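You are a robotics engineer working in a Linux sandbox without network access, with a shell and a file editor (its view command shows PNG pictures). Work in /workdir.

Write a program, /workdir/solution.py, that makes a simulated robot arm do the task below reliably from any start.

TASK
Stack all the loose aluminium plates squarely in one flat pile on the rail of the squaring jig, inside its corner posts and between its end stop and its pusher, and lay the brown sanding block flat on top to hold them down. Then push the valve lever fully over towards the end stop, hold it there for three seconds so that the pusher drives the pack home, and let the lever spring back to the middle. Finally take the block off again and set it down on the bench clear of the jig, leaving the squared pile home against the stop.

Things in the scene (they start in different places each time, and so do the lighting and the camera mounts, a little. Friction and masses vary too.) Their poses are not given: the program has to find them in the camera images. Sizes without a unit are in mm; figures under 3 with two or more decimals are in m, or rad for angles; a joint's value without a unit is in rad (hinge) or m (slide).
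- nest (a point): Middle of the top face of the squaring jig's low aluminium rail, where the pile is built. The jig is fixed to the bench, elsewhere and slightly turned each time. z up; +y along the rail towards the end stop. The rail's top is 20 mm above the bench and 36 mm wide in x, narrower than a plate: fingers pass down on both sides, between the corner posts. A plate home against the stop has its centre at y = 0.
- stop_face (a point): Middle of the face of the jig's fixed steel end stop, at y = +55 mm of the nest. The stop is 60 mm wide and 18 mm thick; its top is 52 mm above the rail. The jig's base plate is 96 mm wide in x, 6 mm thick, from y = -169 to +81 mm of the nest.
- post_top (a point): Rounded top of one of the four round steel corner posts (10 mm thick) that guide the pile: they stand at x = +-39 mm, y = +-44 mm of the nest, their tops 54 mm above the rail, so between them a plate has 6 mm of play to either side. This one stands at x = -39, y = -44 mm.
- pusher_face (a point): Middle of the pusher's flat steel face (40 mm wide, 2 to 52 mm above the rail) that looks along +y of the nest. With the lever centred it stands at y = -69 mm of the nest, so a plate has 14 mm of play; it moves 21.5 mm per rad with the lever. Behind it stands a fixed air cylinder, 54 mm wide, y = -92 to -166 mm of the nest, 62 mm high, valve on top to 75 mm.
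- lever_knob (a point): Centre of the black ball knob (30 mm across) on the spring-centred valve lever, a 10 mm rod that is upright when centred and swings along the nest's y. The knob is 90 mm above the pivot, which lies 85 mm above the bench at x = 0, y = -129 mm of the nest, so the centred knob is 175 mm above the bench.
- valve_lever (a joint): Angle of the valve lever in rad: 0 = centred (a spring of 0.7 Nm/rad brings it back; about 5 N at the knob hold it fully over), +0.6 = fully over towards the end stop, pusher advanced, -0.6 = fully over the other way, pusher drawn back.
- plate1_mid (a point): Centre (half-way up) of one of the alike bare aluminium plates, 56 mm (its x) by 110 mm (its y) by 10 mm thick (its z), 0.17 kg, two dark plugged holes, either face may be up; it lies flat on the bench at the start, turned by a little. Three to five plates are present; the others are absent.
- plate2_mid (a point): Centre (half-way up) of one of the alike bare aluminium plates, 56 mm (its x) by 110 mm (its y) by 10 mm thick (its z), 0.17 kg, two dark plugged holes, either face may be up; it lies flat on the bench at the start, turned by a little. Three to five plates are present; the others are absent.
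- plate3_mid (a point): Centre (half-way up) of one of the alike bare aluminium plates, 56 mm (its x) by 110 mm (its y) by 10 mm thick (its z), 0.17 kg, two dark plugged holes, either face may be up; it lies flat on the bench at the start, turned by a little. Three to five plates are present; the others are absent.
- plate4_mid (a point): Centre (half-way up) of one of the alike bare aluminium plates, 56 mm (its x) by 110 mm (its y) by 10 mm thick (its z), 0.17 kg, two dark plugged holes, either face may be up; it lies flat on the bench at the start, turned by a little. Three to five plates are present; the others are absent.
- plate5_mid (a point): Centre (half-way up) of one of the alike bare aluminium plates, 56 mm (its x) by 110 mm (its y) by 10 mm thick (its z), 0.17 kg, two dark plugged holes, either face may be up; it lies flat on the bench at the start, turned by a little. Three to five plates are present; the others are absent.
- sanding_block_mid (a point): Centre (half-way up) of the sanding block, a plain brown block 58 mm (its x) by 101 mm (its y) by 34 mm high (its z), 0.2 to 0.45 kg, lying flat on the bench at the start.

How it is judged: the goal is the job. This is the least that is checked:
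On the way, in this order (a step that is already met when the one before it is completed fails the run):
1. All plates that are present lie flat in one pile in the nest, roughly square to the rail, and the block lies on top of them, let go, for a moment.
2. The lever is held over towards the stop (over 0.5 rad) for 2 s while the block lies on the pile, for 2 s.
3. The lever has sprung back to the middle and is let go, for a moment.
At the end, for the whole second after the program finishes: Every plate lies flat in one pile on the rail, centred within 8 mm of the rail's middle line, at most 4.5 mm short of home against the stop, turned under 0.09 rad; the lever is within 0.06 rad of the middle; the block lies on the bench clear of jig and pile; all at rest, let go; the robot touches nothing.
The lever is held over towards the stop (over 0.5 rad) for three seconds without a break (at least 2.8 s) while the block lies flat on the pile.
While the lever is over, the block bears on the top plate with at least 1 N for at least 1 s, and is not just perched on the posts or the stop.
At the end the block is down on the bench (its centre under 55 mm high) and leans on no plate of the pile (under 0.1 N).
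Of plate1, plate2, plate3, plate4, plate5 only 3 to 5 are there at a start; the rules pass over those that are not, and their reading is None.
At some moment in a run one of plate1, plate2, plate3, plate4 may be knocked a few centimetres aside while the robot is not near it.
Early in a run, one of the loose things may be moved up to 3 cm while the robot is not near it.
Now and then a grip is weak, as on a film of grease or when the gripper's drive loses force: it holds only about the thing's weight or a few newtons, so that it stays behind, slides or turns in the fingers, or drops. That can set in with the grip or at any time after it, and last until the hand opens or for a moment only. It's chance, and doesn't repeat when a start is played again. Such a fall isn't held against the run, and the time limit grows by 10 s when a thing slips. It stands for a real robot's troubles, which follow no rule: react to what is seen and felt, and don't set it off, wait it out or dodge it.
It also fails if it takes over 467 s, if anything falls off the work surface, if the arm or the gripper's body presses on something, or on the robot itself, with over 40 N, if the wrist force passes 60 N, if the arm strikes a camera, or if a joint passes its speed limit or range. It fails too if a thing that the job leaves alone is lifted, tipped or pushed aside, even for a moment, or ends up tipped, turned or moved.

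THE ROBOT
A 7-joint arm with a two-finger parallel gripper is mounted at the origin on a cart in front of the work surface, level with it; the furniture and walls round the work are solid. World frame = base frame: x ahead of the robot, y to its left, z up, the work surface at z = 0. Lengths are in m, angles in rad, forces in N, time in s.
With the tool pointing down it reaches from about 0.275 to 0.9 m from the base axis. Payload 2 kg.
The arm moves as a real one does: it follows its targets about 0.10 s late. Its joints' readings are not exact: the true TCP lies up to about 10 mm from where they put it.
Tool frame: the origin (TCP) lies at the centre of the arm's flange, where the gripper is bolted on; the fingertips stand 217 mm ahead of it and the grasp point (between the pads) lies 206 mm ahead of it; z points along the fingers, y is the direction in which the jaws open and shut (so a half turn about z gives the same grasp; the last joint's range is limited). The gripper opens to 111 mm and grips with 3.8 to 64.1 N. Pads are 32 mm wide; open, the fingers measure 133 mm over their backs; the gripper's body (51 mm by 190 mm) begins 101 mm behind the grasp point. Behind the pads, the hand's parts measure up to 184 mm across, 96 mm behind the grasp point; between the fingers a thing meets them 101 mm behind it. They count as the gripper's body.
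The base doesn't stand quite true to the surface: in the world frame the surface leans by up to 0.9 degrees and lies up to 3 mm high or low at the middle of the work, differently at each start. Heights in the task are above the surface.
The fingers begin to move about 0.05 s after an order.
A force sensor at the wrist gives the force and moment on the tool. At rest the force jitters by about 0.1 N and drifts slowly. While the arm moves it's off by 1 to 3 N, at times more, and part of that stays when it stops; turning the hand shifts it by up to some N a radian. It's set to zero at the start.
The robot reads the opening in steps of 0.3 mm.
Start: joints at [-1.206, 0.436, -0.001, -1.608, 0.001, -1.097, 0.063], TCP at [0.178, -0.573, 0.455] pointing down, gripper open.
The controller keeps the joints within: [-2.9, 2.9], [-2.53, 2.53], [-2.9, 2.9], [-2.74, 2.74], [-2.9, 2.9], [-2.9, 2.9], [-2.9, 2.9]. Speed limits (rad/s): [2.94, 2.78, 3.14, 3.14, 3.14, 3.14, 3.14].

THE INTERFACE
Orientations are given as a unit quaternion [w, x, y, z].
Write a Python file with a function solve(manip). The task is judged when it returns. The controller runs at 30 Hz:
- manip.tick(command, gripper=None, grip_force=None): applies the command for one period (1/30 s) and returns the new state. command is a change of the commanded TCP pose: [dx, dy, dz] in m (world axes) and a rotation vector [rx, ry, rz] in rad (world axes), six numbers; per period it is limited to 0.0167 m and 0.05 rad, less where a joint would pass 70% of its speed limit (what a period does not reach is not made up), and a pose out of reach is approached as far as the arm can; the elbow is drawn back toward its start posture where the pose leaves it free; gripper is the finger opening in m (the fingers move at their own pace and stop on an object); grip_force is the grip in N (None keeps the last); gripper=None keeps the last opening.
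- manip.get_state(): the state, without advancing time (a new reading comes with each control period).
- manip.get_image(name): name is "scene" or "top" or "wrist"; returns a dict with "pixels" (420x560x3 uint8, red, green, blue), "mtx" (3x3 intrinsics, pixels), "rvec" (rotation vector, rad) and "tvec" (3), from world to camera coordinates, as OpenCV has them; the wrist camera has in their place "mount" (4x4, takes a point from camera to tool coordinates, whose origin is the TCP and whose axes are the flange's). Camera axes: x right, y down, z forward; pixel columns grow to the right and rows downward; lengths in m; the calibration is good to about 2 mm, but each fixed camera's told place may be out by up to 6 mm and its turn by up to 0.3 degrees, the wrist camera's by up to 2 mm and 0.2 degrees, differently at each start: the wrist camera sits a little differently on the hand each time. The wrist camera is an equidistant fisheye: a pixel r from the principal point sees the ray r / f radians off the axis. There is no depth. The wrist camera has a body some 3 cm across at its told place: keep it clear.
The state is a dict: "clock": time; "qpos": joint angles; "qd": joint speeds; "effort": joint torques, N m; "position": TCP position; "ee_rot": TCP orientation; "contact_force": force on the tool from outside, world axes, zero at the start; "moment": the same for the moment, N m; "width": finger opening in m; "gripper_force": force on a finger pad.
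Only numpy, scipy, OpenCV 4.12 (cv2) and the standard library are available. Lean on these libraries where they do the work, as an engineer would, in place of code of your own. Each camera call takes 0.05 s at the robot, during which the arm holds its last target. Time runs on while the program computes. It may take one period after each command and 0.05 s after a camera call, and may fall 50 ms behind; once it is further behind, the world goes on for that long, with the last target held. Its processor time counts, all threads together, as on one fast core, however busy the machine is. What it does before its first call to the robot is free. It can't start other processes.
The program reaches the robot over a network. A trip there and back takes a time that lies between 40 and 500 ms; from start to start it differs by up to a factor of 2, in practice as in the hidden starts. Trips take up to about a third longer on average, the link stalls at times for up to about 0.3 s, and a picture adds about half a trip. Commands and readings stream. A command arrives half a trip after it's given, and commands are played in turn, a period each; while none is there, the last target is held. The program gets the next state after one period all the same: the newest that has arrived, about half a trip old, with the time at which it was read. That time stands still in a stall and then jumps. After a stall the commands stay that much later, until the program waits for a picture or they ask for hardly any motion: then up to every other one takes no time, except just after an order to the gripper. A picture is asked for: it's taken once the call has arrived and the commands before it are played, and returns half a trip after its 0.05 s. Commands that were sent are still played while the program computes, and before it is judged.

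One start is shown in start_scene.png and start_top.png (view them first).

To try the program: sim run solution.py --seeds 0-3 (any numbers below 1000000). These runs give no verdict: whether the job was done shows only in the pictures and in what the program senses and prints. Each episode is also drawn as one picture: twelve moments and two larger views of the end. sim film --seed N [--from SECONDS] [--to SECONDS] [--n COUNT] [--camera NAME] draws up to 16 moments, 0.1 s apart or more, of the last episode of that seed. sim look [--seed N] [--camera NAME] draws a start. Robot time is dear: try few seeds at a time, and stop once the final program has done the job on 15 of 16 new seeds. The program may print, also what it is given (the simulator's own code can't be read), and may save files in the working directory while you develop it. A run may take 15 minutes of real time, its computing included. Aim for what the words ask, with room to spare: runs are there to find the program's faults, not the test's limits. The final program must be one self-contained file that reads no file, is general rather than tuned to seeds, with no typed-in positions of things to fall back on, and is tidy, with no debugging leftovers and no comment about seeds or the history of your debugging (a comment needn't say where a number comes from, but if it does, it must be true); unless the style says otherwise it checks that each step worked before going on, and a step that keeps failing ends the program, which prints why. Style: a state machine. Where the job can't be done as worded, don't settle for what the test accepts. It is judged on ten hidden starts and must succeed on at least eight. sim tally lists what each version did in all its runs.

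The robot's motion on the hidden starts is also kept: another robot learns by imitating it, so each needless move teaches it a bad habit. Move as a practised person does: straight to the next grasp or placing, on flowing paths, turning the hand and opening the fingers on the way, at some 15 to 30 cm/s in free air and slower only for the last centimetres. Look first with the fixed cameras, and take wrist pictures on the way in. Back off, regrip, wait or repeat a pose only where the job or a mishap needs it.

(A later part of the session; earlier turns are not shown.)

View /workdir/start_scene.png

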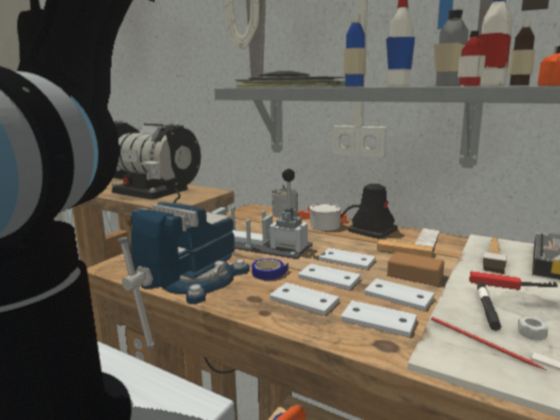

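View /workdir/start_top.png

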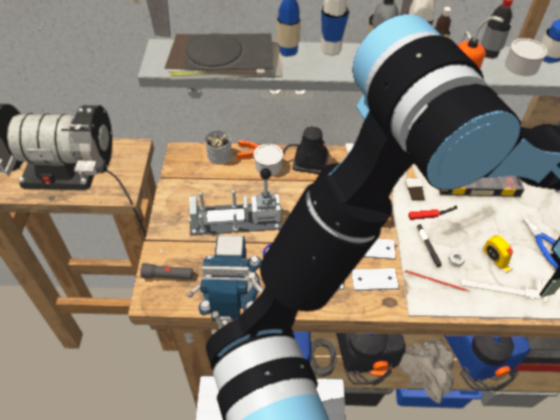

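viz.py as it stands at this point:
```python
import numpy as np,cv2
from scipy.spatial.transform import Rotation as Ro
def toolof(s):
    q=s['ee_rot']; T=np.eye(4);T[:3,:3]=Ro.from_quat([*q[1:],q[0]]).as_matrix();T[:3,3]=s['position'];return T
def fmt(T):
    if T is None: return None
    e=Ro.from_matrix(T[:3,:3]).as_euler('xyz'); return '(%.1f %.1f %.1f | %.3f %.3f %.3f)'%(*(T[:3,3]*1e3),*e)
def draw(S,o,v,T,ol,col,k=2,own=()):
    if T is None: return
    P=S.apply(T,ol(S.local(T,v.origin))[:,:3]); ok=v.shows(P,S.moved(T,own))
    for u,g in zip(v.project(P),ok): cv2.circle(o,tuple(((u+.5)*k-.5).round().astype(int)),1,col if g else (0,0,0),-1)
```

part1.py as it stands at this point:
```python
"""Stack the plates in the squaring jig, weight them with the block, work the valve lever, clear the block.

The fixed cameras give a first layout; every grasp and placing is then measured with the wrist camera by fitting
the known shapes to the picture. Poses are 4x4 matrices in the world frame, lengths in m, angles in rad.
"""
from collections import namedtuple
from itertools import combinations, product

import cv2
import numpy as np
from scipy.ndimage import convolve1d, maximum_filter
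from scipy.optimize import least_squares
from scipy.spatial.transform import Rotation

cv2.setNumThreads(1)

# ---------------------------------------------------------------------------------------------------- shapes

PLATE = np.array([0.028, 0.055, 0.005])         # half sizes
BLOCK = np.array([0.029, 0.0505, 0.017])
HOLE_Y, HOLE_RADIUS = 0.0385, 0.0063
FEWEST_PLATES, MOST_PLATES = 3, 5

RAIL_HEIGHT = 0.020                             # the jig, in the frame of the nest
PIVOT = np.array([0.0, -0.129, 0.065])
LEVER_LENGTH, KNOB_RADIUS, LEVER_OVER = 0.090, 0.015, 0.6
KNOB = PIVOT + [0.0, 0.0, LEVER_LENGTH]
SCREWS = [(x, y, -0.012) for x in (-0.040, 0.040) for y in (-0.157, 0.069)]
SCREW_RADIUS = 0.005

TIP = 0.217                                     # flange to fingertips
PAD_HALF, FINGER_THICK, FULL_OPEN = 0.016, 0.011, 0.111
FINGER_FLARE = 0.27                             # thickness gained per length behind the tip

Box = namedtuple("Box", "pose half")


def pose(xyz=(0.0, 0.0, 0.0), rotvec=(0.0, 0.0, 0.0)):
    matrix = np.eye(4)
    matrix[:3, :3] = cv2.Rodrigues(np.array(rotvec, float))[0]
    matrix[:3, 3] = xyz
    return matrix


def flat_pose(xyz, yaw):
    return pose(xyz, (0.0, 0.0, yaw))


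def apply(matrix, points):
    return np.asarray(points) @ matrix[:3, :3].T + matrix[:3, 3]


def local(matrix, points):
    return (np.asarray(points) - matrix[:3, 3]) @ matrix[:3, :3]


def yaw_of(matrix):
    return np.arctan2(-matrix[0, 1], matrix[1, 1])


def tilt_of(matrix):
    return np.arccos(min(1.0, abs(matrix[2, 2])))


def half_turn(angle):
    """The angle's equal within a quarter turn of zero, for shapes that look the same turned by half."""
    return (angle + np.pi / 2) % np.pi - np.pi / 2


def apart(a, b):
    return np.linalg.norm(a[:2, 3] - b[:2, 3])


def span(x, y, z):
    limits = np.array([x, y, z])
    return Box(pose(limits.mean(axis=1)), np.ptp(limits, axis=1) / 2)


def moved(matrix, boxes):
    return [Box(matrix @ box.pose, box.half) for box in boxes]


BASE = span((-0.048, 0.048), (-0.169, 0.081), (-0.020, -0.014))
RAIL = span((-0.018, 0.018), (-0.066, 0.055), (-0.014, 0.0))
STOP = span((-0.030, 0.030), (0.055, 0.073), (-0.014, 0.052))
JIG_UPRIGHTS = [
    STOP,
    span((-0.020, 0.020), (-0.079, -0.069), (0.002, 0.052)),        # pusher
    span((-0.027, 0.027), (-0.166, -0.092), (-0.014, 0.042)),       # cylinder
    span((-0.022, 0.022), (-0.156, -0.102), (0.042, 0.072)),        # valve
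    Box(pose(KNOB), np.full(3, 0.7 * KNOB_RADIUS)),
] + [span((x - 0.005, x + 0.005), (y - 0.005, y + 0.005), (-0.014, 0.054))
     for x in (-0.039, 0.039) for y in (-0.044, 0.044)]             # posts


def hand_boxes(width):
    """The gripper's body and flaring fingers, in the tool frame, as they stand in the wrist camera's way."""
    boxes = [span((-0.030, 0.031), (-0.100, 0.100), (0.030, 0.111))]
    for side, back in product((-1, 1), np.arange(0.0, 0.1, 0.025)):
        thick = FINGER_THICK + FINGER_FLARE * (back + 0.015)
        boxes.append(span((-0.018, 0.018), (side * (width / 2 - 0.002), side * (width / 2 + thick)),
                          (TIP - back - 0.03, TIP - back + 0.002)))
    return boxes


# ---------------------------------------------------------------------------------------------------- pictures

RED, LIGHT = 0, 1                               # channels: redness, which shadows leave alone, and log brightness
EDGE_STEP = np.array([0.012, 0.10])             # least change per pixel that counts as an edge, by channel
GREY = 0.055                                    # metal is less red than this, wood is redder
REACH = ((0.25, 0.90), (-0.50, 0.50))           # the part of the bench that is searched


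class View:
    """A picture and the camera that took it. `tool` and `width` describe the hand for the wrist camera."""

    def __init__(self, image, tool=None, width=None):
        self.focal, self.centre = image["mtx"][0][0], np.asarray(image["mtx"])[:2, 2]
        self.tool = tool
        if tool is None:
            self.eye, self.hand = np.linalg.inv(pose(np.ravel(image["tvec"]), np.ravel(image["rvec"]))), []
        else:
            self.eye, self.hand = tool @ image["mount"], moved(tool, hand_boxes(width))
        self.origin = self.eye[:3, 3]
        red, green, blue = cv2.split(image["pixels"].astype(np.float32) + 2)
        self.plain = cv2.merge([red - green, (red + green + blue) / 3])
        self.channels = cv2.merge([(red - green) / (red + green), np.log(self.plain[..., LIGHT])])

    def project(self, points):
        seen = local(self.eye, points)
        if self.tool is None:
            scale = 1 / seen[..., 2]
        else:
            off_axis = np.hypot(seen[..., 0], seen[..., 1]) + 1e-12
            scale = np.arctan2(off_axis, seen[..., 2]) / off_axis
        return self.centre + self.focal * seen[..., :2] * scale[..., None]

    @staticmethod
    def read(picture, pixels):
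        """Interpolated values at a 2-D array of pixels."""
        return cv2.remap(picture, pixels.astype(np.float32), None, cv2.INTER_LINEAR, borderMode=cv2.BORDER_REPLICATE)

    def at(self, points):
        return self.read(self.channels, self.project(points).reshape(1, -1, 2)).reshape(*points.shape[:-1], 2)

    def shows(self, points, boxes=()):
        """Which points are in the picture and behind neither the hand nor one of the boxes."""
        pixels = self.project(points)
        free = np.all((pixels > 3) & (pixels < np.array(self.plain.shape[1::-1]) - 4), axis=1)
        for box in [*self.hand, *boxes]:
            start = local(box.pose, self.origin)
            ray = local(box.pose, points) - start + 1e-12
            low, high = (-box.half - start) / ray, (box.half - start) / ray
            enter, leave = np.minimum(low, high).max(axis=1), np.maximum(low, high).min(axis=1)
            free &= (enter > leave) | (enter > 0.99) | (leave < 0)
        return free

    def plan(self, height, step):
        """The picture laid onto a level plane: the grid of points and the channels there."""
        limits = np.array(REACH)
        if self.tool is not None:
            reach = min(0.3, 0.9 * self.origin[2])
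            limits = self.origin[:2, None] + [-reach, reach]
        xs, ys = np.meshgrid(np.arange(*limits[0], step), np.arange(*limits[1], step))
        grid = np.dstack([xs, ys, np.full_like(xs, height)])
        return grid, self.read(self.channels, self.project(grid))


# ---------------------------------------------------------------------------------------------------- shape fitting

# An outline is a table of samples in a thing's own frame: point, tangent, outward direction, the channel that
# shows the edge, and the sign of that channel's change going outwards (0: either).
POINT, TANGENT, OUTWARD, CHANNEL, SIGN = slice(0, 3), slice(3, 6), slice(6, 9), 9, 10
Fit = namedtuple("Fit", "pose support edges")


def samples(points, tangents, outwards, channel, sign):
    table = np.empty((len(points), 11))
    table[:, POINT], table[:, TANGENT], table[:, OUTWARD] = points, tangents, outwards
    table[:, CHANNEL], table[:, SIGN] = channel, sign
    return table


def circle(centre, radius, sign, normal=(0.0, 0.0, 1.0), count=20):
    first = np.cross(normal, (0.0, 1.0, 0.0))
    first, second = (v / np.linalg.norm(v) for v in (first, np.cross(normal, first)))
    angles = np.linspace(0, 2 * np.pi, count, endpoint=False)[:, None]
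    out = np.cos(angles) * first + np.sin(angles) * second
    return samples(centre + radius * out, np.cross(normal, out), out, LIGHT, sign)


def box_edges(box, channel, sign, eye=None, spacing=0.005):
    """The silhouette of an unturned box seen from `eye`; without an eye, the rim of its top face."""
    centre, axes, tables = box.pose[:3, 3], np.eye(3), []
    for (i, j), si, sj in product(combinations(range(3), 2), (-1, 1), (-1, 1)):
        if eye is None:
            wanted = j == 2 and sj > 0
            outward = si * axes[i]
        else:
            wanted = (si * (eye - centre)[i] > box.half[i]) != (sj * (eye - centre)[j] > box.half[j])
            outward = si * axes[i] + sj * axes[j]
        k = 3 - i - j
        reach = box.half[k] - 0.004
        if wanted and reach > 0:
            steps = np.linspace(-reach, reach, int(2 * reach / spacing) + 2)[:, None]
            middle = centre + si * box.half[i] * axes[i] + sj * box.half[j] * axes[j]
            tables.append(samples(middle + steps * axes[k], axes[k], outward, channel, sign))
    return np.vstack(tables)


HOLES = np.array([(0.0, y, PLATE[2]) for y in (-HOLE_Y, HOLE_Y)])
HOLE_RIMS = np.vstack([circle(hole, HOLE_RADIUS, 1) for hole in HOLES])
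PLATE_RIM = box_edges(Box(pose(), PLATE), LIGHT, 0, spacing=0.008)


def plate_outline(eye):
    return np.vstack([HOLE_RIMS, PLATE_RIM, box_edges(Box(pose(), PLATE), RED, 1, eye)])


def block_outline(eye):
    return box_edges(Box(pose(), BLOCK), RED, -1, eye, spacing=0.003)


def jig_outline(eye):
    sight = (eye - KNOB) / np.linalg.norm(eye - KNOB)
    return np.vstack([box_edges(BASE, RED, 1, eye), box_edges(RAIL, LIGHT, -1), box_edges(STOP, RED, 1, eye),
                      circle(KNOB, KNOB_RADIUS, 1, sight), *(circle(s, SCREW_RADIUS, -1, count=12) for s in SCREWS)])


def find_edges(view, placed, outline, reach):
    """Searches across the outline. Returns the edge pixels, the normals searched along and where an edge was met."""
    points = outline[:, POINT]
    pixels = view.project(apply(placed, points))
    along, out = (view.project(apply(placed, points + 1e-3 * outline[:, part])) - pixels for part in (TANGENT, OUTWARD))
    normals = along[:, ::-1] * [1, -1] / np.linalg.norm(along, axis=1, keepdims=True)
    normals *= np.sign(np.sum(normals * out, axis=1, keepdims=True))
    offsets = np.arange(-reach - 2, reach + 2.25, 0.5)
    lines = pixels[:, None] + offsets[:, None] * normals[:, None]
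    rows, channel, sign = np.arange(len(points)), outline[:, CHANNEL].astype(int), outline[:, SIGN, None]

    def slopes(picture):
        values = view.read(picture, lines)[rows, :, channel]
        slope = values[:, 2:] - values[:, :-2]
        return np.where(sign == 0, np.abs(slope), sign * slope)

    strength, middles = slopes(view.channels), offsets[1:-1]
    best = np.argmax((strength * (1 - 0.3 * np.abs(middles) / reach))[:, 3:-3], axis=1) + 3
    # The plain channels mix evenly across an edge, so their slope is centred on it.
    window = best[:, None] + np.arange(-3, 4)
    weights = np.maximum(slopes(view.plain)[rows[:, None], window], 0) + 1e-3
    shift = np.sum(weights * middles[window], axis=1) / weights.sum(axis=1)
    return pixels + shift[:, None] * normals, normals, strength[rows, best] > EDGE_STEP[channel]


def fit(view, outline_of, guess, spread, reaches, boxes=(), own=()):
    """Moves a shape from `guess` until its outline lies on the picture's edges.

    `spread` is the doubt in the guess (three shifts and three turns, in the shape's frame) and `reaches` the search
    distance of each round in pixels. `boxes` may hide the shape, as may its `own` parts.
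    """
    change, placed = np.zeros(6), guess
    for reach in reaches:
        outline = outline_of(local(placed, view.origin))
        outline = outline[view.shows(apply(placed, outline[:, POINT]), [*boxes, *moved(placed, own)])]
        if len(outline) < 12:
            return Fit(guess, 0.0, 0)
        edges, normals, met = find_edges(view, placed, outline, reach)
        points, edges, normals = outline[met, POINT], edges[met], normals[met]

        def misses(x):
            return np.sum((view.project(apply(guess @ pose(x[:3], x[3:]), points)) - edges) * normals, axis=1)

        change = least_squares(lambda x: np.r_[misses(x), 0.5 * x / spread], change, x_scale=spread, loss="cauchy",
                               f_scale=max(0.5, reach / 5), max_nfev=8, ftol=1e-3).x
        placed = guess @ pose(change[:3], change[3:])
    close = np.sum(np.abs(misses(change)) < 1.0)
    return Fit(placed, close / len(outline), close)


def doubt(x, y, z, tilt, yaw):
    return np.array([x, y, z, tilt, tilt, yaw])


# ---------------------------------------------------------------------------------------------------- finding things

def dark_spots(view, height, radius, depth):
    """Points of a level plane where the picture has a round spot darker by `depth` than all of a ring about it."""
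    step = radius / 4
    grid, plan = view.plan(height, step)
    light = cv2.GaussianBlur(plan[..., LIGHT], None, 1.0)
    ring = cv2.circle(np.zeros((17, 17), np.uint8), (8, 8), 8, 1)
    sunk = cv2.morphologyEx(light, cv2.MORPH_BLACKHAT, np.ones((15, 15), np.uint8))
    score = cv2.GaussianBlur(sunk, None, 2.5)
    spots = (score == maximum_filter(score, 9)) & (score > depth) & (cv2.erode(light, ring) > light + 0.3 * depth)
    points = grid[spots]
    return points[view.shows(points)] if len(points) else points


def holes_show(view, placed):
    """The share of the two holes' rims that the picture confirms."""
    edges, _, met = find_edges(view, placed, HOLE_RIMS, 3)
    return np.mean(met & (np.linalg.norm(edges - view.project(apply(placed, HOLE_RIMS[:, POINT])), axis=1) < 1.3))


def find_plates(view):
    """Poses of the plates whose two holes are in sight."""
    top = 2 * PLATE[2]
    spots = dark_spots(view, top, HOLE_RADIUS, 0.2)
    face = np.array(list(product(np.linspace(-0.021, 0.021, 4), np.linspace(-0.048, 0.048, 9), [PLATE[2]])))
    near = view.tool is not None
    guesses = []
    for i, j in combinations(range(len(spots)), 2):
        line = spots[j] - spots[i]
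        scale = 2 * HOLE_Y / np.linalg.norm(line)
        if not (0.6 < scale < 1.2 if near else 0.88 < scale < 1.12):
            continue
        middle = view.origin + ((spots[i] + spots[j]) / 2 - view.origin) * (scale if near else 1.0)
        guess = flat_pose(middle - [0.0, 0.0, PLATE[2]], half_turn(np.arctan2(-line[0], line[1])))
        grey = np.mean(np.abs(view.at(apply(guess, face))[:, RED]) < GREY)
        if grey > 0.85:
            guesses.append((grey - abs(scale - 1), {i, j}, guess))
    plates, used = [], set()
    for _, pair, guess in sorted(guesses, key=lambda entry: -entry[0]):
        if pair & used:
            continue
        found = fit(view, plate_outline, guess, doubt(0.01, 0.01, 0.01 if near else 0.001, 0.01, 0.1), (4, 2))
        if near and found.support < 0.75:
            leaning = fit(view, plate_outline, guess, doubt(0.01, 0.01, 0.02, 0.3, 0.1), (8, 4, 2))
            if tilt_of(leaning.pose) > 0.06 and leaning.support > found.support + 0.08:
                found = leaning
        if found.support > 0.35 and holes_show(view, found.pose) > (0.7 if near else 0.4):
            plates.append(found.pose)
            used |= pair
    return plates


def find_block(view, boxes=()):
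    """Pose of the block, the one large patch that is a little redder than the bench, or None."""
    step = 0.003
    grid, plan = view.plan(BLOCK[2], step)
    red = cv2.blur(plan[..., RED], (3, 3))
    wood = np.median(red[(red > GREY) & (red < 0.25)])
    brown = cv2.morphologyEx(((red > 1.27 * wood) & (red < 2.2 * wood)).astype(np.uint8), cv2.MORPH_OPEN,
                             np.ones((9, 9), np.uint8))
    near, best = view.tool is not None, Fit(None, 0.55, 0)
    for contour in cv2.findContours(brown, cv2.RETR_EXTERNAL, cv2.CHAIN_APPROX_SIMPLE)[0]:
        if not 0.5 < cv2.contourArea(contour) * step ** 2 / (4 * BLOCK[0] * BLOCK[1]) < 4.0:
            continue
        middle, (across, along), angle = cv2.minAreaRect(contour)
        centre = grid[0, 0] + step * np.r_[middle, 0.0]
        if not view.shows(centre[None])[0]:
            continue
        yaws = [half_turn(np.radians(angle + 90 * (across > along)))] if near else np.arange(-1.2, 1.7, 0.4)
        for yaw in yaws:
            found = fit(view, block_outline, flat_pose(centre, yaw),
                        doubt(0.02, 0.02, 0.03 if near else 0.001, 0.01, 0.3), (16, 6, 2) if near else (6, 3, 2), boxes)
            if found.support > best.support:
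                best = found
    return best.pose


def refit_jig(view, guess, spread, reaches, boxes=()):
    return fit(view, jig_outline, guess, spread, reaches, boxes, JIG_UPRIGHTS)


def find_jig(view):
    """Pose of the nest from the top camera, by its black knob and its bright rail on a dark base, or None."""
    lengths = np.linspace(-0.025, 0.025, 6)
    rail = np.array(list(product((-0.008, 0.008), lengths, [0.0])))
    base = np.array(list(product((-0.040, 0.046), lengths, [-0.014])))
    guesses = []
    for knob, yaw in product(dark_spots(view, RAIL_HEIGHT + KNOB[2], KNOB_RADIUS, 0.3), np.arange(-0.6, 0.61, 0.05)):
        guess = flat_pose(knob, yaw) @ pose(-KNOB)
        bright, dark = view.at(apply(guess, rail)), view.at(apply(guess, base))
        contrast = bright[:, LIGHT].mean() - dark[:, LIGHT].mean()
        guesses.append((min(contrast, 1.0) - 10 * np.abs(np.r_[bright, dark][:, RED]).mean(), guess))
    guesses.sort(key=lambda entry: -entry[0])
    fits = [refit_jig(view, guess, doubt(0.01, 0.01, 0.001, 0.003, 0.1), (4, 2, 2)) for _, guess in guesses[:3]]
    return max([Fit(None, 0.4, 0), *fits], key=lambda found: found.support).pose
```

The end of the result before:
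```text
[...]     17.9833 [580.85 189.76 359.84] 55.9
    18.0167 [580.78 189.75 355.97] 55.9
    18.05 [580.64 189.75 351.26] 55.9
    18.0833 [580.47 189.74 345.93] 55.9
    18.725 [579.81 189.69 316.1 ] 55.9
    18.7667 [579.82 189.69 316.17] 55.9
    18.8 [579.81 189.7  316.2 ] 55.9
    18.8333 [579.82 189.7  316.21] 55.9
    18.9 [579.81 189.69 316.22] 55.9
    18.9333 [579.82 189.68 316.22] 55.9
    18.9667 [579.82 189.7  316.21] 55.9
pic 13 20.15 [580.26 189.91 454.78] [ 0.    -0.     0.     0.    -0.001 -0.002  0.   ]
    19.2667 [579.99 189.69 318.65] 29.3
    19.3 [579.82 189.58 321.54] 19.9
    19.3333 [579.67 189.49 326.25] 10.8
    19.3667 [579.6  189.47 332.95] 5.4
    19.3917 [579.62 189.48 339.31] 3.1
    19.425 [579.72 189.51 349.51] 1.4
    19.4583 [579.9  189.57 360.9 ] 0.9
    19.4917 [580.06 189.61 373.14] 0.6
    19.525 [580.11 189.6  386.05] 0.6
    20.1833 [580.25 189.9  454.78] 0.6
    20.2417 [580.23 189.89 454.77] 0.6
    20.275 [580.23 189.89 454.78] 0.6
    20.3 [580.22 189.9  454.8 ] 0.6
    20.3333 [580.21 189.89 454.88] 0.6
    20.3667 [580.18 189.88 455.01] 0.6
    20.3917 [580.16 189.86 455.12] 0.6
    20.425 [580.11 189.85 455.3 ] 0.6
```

```bash
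cd /workdir; python3 - <<'E'
s=open('part1.py').read()
old=s[s.index("        change = least_squares"):s.index("        placed = guess @ pose(change[:3]")]
new='''        def costs(x):
            miss, scale = misses(x), max(0.5, reach / 5)
            return np.r_[np.sign(miss) * scale * np.sqrt(np.log1p((miss / scale) ** 2)), x / spread]

        change = least_squares(costs, change, x_scale=spread, max_nfev=10, ftol=1e-3).x
'''
open('part1.py','w').write(s.replace(old,new))
E
cat > t3.py <<'E'
import pickle,glob,time,part1 as S
from viz import *
pics,log=pickle.load(open(sorted(glob.glob('d/p1_*'))[-1],'rb'))
jig=S.flat_pose([.601,.16,.02],-.15)
for i,(n,im,s) in enumerate(pics):
    if n!='wrist': continue
    v=S.View(im,toolof(s),s['width'])
    print(i,v.origin.round(3),'block',fmt(S.find_block(v)))
    for p in S.find_plates(v):
        sp=S.doubt(.01,.01,.01,.001,.1); g=S.flat_pose(p[:3,3],S.yaw_of(p))
        a=S.fit(v,lambda e:S.HOLE_RIMS,g,sp,(2,2)); b=S.fit(v,lambda e:S.box_edges(S.Box(S.pose(),S.PLATE),0,1,e),g,sp,(2,2))
        print('    ',fmt(p),'holes z %.1f edges z %.1f'%(a.pose[2,3]*1e3,b.pose[2,3]*1e3))
    if i>=8:
        j=S.refit_jig(v,jig,S.doubt(.015,.015,.01,.015,.05),(20,10,4,2,2));print('   jig',fmt(j.pose),j[1:])
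E
OMP_NUM_THREADS=1 python3 t3.py
```

```text
2 [ 0.495 -0.222  0.436] block (610.5 -265.1 8.6 | 0.004 -0.004 0.147)
     (413.6 -253.4 5.8 | 0.001 -0.000 -0.169) holes z 2.5 edges z 6.5
     (515.4 -264.9 8.1 | 0.001 -0.001 -0.113) holes z 4.6 edges z 9.6
3 [ 0.495 -0.222  0.337] block (611.8 -266.5 14.9 | 0.005 -0.005 0.149)
     (516.4 -266.3 11.3 | 0.002 -0.001 -0.115) holes z 9.5 edges z 12.5
     (414.5 -254.7 8.3 | 0.000 -0.004 -0.169) holes z 7.0 edges z 8.7
4 [ 0.396 -0.197  0.266] block (614.3 -267.4 15.2 | -0.003 0.004 0.139)
     (413.9 -254.9 8.4 | 0.002 0.003 -0.169) holes z 7.1 edges z 9.4
     (616.1 -126.0 12.2 | -0.002 -0.004 0.034) holes z 10.4 edges z 12.3
     (515.9 -266.6 10.1 | 0.004 -0.001 -0.114) holes z 9.2 edges z 9.1
5 [ 0.395 -0.197  0.226] block None
6 [ 0.585 -0.328  0.305] block (606.9 -265.3 13.2 | -0.004 -0.002 0.135)
     (410.9 -254.0 5.4 | 0.004 -0.010 -0.170) holes z 4.4 edges z 5.4
7 [ 0.585 -0.327  0.434] block (604.0 -264.8 4.9 | -0.004 0.002 0.133)
     (408.4 -253.3 1.6 | 0.001 -0.003 -0.168) holes z -1.3 edges z 2.0
     (510.4 -265.1 2.8 | 0.000 -0.000 -0.112) holes z 0.6 edges z 3.3
8 [0.575 0.117 0.436] block None
   jig (600.7 162.1 26.6 | 0.023 -0.013 -0.155) (np.float64(0.8243727598566308), np.int64(230))
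11 [0.575 0.118 0.347] block None
   jig (602.3 162.2 28.6 | 0.010 -0.014 -0.155) (np.float64(0.8604651162790697), np.int64(185))
12 [0.575 0.118 0.295] block None
   jig (600.0 161.5 26.7 | 0.012 -0.010 -0.155) (np.float64(0.8603351955307262), np.int64(154))
13 [0.575 0.118 0.434] block None
   jig (599.0 160.9 23.7 | 0.021 -0.009 -0.155) (np.float64(0.8152610441767069), np.int64(203))
14 [ 0.575 -0.071  0.436] block None
     (616.0 -119.4 7.4 | -0.000 0.001 0.042) holes z 5.1 edges z 8.7
   jig (600.9 163.3 25.0 | 0.009 -0.015 -0.149) (np.float64(0.8611111111111112), np.int64(93))
```

```bash
cd /workdir; cat > t4.py <<'E'
import cv2,numpy as np
fs=[l.split()[1] for l in open('looks.txt')]
t=[]
for f in fs[::2]:
    B,G,R=cv2.split(cv2.imread(f).astype('f')+2); h=cv2.blur((R-G)/(R+G),(3,3))[170:370,200:520]
    w=np.median(h[(h>.055)&(h<.25)]); print(w)
    t.append(cv2.resize(cv2.applyColorMap(np.clip((h/w-.8)/.8*255,0,255).astype('u1'),cv2.COLORMAP_TURBO),None,fx=1.5,fy=1.5))
cv2.imwrite('m.png',np.vstack([np.hstack(t[i*3:i*3+3]) for i in range(4)]))
E
python3 t4.py
```

View /workdir/m.png

```text
0.11953241
0.124290094
0.114782415
0.11257802
0.13094535
0.11459684
0.12059493
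0.11842945
0.10697506
0.10815666
0.10223867
0.11697674
```

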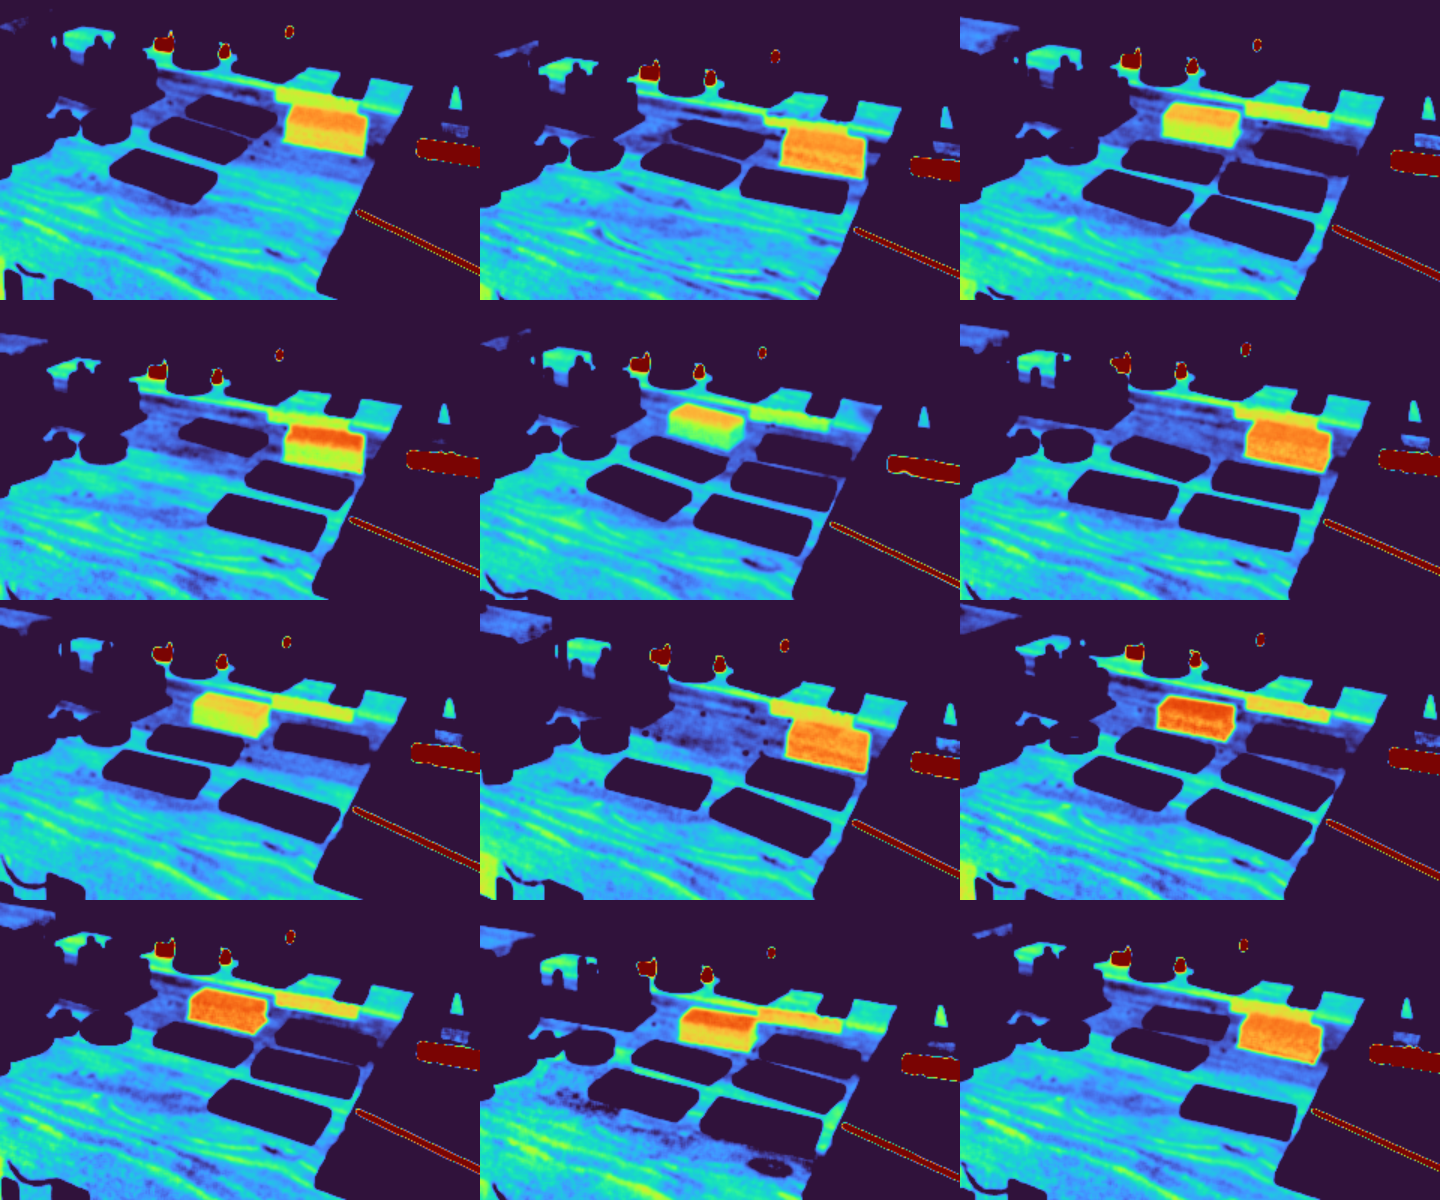

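```bash
cd /workdir; python3 - <<'E'
s=open('part1.py').read()
old=s[s.index("def find_block("):s.index("def refit_jig")]
new='''def block_stencil(yaw, step):
    """A filter that weighs the block's footprint against a band around it."""
    cells = np.arange(-0.08, 0.0801, step)
    points = np.dstack([*np.meshgrid(cells, cells), np.zeros((len(cells),) * 2)])
    outside = np.max(np.abs(local(flat_pose((0, 0, 0), yaw), points))[..., :2] - BLOCK[:2], axis=2)
    inside, band = outside < 0, (outside > 0) & (outside < 0.016)
    return inside / inside.sum() - 0.5 * band / band.sum()


BLOCK_STEP = 0.004
BLOCK_YAWS = np.linspace(-np.pi / 2, np.pi / 2, 12, endpoint=False)
BLOCK_STENCILS = [block_stencil(yaw, BLOCK_STEP) for yaw in BLOCK_YAWS]


def find_block(view, height):
    """Pose of the block, a large patch a little redder than the bench, with its centre near `height`; or None."""
    grid, plan = view.plan(height, BLOCK_STEP)
    red = plan[..., RED]
    wood = np.median(red[(red > GREY) & (red < 0.25)])
    brown = np.clip(red / wood - 1, 0, 0.4) * (red < 2.2 * wood)
    scores = np.array([cv2.filter2D(brown, -1, stencil, borderType=cv2.BORDER_CONSTANT) for stencil in BLOCK_STENCILS])
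    score, yaws = scores.max(axis=0), BLOCK_YAWS[scores.argmax(axis=0)]
    peaks = (score == maximum_filter(score, 15)) & (score > max(0.08, 0.6 * score.max()))
    near, best = view.tool is not None, Fit(None, 0.5, 0)
    for centre, yaw in zip(grid[peaks], yaws[peaks]):
        for turn in (0.0,) if near else (0.0, 0.8, -0.8, 1.6):
            found = fit(view, block_outline, flat_pose(centre, half_turn(yaw + turn)),
                        doubt(0.02, 0.02, 0.02 if near else 0.001, 0.01, 0.3), (14, 6, 2) if near else (8, 4, 2))
            if found.support > best.support and found.edges > 50:
                best = found
    return best.pose


'''
s=s.replace(old,new).replace("HOLE_Y, HOLE_RADIUS = 0.0385","HOLE_Y, HOLE_RADIUS = 0.038")
s=s.replace("if found.support > 0.35 and holes_show(view, found.pose) > (0.7 if near else 0.4):","if found.support > (0.35 if near else 0.7) and holes_show(view, found.pose) > 0.7:")
open('part1.py','w').write(s)
E
cat > part2.py <<'E'


# ---------------------------------------------------------------------------------------------------- the arm

PERIOD = 1 / 30
FAST, BRISK, GENTLE = 0.27, 0.17, 0.05          # m/s: free air, up and down, the last centimetres
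TURN_RATE = 1.0                                 # rad/s

# The hand frame lies between the fingertips, z up the fingers and x across the jaws, so that it is turned just as
# the thing it grasps. The wrist camera is on its -y side.
HAND = np.array([[0.0, -1.0, 0.0, 0.0], [-1.0, 0.0, 0.0, 0.0], [0.0, 0.0, -1.0, TIP], [0.0, 0.0, 0.0, 1.0]])


class Arm:
    """Streams smooth hand motions to the robot and takes pictures."""

    def __init__(self, manip):
        self.manip = manip
        self.state = manip.get_state()
        self.target = self.hand

    @property
    def tool(self):
        return pose(self.state["position"], Rotation.from_quat(np.roll(self.state["ee_rot"], -1)).as_rotvec())

    @property
    def hand(self):
        return self.tool @ HAND

    @property
    def force(self):
        return np.array(self.state["contact_force"])

    def step(self, target=None, width=None, grip=None):
        """One control period, with the hand sent to `target`."""
        target = self.target if target is None else target
        before, after = (hand @ np.linalg.inv(HAND) for hand in (self.target, target))
        turn = Rotation.from_matrix(after[:3, :3] @ before[:3, :3].T).as_rotvec()
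        self.state = self.manip.tick(np.r_[after[:3, 3] - before[:3, 3], turn], gripper=width, grip_force=grip)
        self.target = target

    def pause(self, seconds, width=None):
        for _ in range(round(seconds / PERIOD)):
            self.step(width=width)
            width = None

    def glide(self, legs, width=None, blend=0.5, trouble=None):
        """Flows through `legs`, pairs of hand pose and speed, rounding the corners over `blend` seconds.

        Brakes and returns False as soon as `trouble()` is true.
        """
        start = self.target[:3, :3]
        knots = np.array([np.r_[hand[:3, 3], Rotation.from_matrix(hand[:3, :3] @ start.T).as_rotvec()]
                          for hand in [self.target, *(hand for hand, _ in legs)]])
        moves = np.diff(knots, axis=0)
        spans = np.maximum(np.linalg.norm(moves[:, :3], axis=1) / [speed for _, speed in legs],
                           np.linalg.norm(moves[:, 3:], axis=1) / TURN_RATE)
        times = np.r_[0.0, np.cumsum(spans + 1e-6)]
        side = round(blend / PERIOD / 2)
        clock = PERIOD * np.arange(1 - side, np.ceil(times[-1] / PERIOD) + side)
        window = np.hanning(2 * side + 1)
        path = convolve1d(np.column_stack([np.interp(clock, times, column) for column in knots.T]),
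                          window / window.sum(), axis=0, mode="nearest")

        def go(point):
            hand = pose(point[:3], point[3:])
            hand[:3, :3] = hand[:3, :3] @ start
            self.step(hand, width)

        for k, point in enumerate(path):
            go(point)
            width = None
            if trouble is not None and trouble():
                pace = point - path[max(k - 1, 0)]
                for share in np.cumsum([0.75, 0.5, 0.25]):
                    go(point + share * pace)
                return False
        return True

    def look(self, camera="wrist"):
        if camera != "wrist":
            return View(self.manip.get_image(camera))
        self.pause(0.1)
        image = self.manip.get_image(camera)
        self.state = self.manip.get_state()
        return View(image, self.tool, self.state["width"])
E
cat > probe2.py <<'E'


def solve(m):
    import pickle,time
    arm=Arm(m); v=arm.look('scene'); pl=find_plates(v); print('block',find_block(v,.017))
    p=min(pl,key=lambda a:a[0,3]+a[1,3]); p=flat_pose(p[:3,3],yaw_of(p))
    arm.glide([(p@pose((0,.03,.15)),FAST),(p@pose((0,.03,.08)),BRISK)],width=.074)
    v=arm.look(); p=min(find_plates(v),key=lambda a:apart(a,p)); p=flat_pose(p[:3,3],yaw_of(p)); print(p[:3,3])
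    arm.glide([(p@pose((0,0,.03)),BRISK),(p@pose((0,0,.012)),BRISK),(p@pose((0,0,0.0)),GENTLE)],blend=.4)
    arm.pause(.5); f0=arm.force; z0=p[2,3]-.005; rows=[]
    for k in range(90):
        arm.step(pose((0,0,-.00015))@arm.target); f=(arm.force-f0)[2]
        rows.append((round((arm.target[2,3]-z0)*1e3,2),round((arm.hand[2,3]-z0)*1e3,2),round(f,1)))
        if f>12: break
    for k in range(15):
        arm.step(); rows.append((round((arm.target[2,3]-z0)*1e3,2),round((arm.hand[2,3]-z0)*1e3,2),round((arm.force-f0)[2],1)))
    print(' '.join('%s/%s/%s'%r for r in rows[::2]))
    arm.glide([(p@pose((0,0,-.002)),GENTLE)],blend=.2)
    t=arm.state['clock']
    for k in range(25):
        arm.step(width=0.0 if k==0 else None,grip=15); print(round(arm.state['clock']-t,2),round(arm.state['width']*1e3,1),round(arm.state['gripper_force'],1),end=' | ')
    arm.glide([(p@pose((0,0,.03)),BRISK)]); v=arm.look()
    g=arm.hand@pose((0,0,.002)); f=fit(v,plate_outline,g,doubt(.003,.008,.005,.03,.03),(8,4,2))
    print('\nin hand',local(arm.hand,f.pose[:3,3])*1e3,f[1:],arm.force-f0)
    cv2.imwrite('d/held_%d.png'%int(time.time()*100),m.get_image('wrist')['pixels'][...,::-1])
E
cat part1.py part2.py probe2.py > dev.py; sim run dev.py --seeds 0-3
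```

```text
seed 0: ran (12.04 s, 0.07 s of it while the program computed)
  peaks (forces smoothed over 0.04 s; joint_speed as a share of its limit): {'wrist_N': 47.39, 'joint_speed': 0.27}
  printed:
    block None
    [ 0.41216204 -0.25556077  0.00871888]
    4.85/5.96/-0.3 4.55/5.95/-0.0 4.25/5.83/-0.0 3.95/5.64/-0.0 3.65/5.42/-0.2 3.35/5.29/0.1 3.05/5.26/-0.1 2.75/5.26/-0.2 2.45/5.19/0.0 2.15/4.79/0.1 1.85/4.43/0.0 1.55/4.12/-0.1 1.25/3.81/-0.2 0.95/3.47/-0.2 0.65/3.16/-0.1 0.35/2.91/-0.4 0.05/2.62/-0.1 -0.25/2.51/-0.4 -0.55/2.25/-0.2 -0.85/1.77/-0.1 -1.15/1.39/-0.1 -1.45/1.13/-0.2 -1.75/0.95/10.6 -1.9/0.93/13.0 -1.9/0.92/15.2 -1.9/0.89/22.1 -1.9/0.87/27.1 -1.9/0.85/30.3 -1.9/0.83/37.9 -1.9/0.8/44.4 -1.9/0.79/46.5
    0.03 73.8 22.6 | 0.06 73.8 22.6 | 0.09 73.8 22.6 | 0.13 73.8 22.7 | 0.17 73.8 22.7 | 0.21 73.8 22.7 | 0.24 73.8 22.4 | 0.28 73.8 21.3 | 0.3 73.8 20.0 | 0.33 73.8 14.9 | 0.37 73.8 3.7 | 0.39 73.8 0.0 | 0.42 73.8 0.0 | 0.46 74.1 0.0 | 0.48 73.0 0.0 | 0.52 67.6 0.0 | 0.55 60.2 0.0 | 0.6 55.9 15.0 | 0.63 55.9 15.0 | 0.67 55.9 15.0 | 0.71 55.9 15.0 | 0.74 55.9 15.0 | 0.76 55.9 15.0 | 0.79 55.9 15.0 | 0.83 55.9 15.0 | 
    in hand [-1.08160964  0.1393855   1.8180149 ] (np.float64(0.9402985074626866), np.int64(63)) [-0.06187503 -0.13950501 -1.91327002]
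seed 1: ran (11.09 s, 0.11 s of it while the program computed)
  peaks (forces smoothed over 0.04 s; joint_speed as a share of its limit): {'wrist_N': 38.14, 'joint_speed': 0.25}
  printed:
    block None
    [ 0.40883356 -0.26165655  0.00836501]
    4.85/5.86/-0.0 4.55/5.67/0.1 4.25/5.44/-0.1 3.95/5.35/-0.2 3.65/5.31/-0.2 3.35/5.3/-0.2 3.05/5.22/0.0 2.75/4.89/0.1 2.45/4.53/-0.1 2.15/4.17/-0.2 1.85/4.08/-0.4 1.55/3.77/-0.1 1.25/3.34/-0.1 0.95/2.99/-0.3 0.65/2.76/-0.1 0.35/2.44/-0.0 0.05/2.11/-0.3 -0.25/1.92/-0.0 -0.55/1.62/9.5 -0.7/1.6/13.6 -0.7/1.59/16.3 -0.7/1.55/23.4 -0.7/1.53/28.8 -0.7/1.52/34.0 -0.7/1.51/37.6 -0.7/1.51/37.1 -0.7/1.51/36.4
    0.03 74.1 18.3 | 0.07 74.1 18.3 | 0.1 74.1 18.3 | 0.13 74.1 17.6 | 0.17 74.1 15.8 | 0.2 74.1 13.3 | 0.23 74.1 7.3 | 0.27 74.1 0.6 | 0.3 74.1 0.0 | 0.33 74.1 0.0 | 0.35 74.1 0.0 | 0.38 70.7 0.0 | 0.42 62.2 0.0 | 0.46 55.9 15.1 | 0.5 55.9 15.0 | 0.53 55.9 15.0 | 0.57 55.9 15.0 | 0.6 55.9 15.0 | 0.63 55.9 15.0 | 0.67 55.9 15.0 | 0.67 55.9 15.0 | 0.68 55.9 15.0 | 0.72 55.9 15.0 | 0.8 55.9 15.0 | 0.82 55.9 15.0 | 
    in hand [0.75234908 0.25588532 2.38184399] (np.float64(1.0), np.int64(67)) [ 0.30431075  0.01162484 -1.82618778]
seed 2: ran (12.05 s, 0.16 s of it while the program computed)
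  peaks (forces smoothed over 0.04 s; joint_speed as a share of its limit): {'wrist_N': 52.33, 'joint_speed': 0.27}
  printed:
    block [[ 9.77369073e-01 -2.11396038e-01  7.83647217e-03  5.95069071e-01]
     [ 2.11398278e-01  9.77399849e-01  5.50791788e-04 -1.13974715e-01]
     [-7.77580191e-03  1.11828986e-03  9.99969143e-01  1.61034697e-02]
     [ 0.00000000e+00  0.00000000e+00  0.00000000e+00  1.00000000e+00]]
    [ 0.40996    -0.25784981  0.0034448 ]
    4.85/6.09/0.1 4.55/6.05/0.2 4.25/5.93/0.1 3.95/5.75/0.1 3.65/5.56/0.2 3.35/5.42/0.1 3.05/5.41/0.3 2.75/5.37/0.2 2.45/5.16/0.3 2.15/4.85/0.1 1.85/4.52/-0.1 1.55/4.24/0.2 1.25/3.98/0.1 0.95/3.68/-0.1 0.65/3.36/0.1 0.35/3.1/-0.1 0.05/2.81/0.0 -0.25/2.74/-0.3 -0.55/2.44/-0.2 -0.85/2.21/11.3 -1.0/2.17/15.9 -1.0/2.16/20.6 -1.0/2.12/26.2 -1.0/2.09/32.4 -1.0/2.07/37.7 -1.0/2.05/42.8 -1.0/2.04/44.7 -1.0/2.02/49.3
    0.05 73.8 25.0 | 0.08 73.8 25.1 | 0.12 73.8 25.1 | 0.14 73.8 25.1 | 0.17 73.8 25.1 | 0.21 73.8 25.2 | 0.26 73.8 25.2 | 0.29 73.8 24.9 | 0.33 73.8 23.6 | 0.34 73.8 22.8 | 0.38 73.8 20.4 | 0.41 73.8 13.3 | 0.42 73.8 8.3 | 0.42 73.8 8.3 | 0.46 73.8 0.8 | 0.49 73.8 0.0 | 0.52 74.1 0.0 | 0.62 58.2 0.0 | 0.63 55.9 15.1 | 0.67 55.9 15.0 | 0.7 55.9 15.0 | 0.73 55.9 15.0 | 0.76 55.9 15.0 | 0.79 55.9 15.0 | 0.83 55.9 15.0 | 
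    in hand [-0.92475257  0.30240127  1.67307099] (np.float64(0.9552238805970149), np.int64(64)) [ 0.38167877  0.0057496  -1.64211844]
seed 3: ran (12.31 s, 0.1 s of it while the program computed)
  peaks (forces smoothed over 0.04 s; joint_speed as a share of its limit): {'wrist_N': 53.53, 'joint_speed': 0.26}
  printed:
    block [[ 0.98923075 -0.14586666  0.0120598   0.60571952]
     [ 0.14583834  0.98930326  0.00320028 -0.12026337]
     [-0.01239761 -0.00140703  0.99992216  0.01587247]
     [ 0.          0.          0.          1.        ]]
    [ 0.40555009 -0.26240193  0.00317665]
    4.85/6.38/0.1 4.55/6.42/-0.2 4.25/6.35/0.1 3.95/6.22/0.2 3.65/5.95/0.4 3.35/5.81/-0.1 3.05/5.73/-0.0 2.75/5.72/-0.0 2.45/5.65/0.0 2.15/5.47/0.2 1.85/5.16/0.1 1.55/4.7/0.1 1.25/4.61/0.1 0.95/4.37/-0.0 0.65/3.79/-0.1 0.35/3.57/0.1 0.05/3.28/0.1 -0.25/2.89/0.3 -0.55/2.54/0.2 -0.85/2.28/0.2 -1.15/1.99/0.2 -1.45/1.83/-0.1 -1.75/1.66/-0.1 -2.05/1.36/11.5 -2.2/1.37/12.6 -2.2/1.34/18.0 -2.2/1.3/24.6 -2.2/1.27/29.5 -2.2/1.26/33.5 -2.2/1.23/39.5 -2.2/1.2/44.6 -2.2/1.17/51.6
    0.03 73.8 25.7 | 0.07 73.8 25.7 | 0.1 73.8 25.7 | 0.13 73.8 25.8 | 0.18 73.8 25.8 | 0.22 73.8 25.8 | 0.25 73.8 25.8 | 0.26 73.8 25.8 | 0.27 73.8 25.5 | 0.31 73.8 24.1 | 0.34 73.8 22.0 | 0.37 73.8 15.0 | 0.41 73.8 3.5 | 0.44 73.8 0.0 | 0.5 74.1 0.0 | 0.53 74.1 0.0 | 0.57 70.7 0.0 | 0.59 65.9 0.0 | 0.62 58.2 0.0 | 0.66 55.9 15.0 | 0.69 55.9 15.0 | 0.73 55.9 15.0 | 0.76 55.9 15.0 | 0.81 55.9 15.0 | 0.84 55.9 15.0 | 
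    in hand [-0.50096834  0.08005273  1.27219704] (np.float64(0.9253731343283582), np.int64(62)) [-0.01891788 -0.09504395 -1.60555146]
seed 0 drawn, picture: /workdir/pics/film_7_0.png
seed 1 drawn, picture: /workdir/pics/film_7_1.png
seed 2 drawn, picture: /workdir/pics/film_7_2.png
seed 3 drawn, picture: /workdir/pics/film_7_3.png
4 run
```

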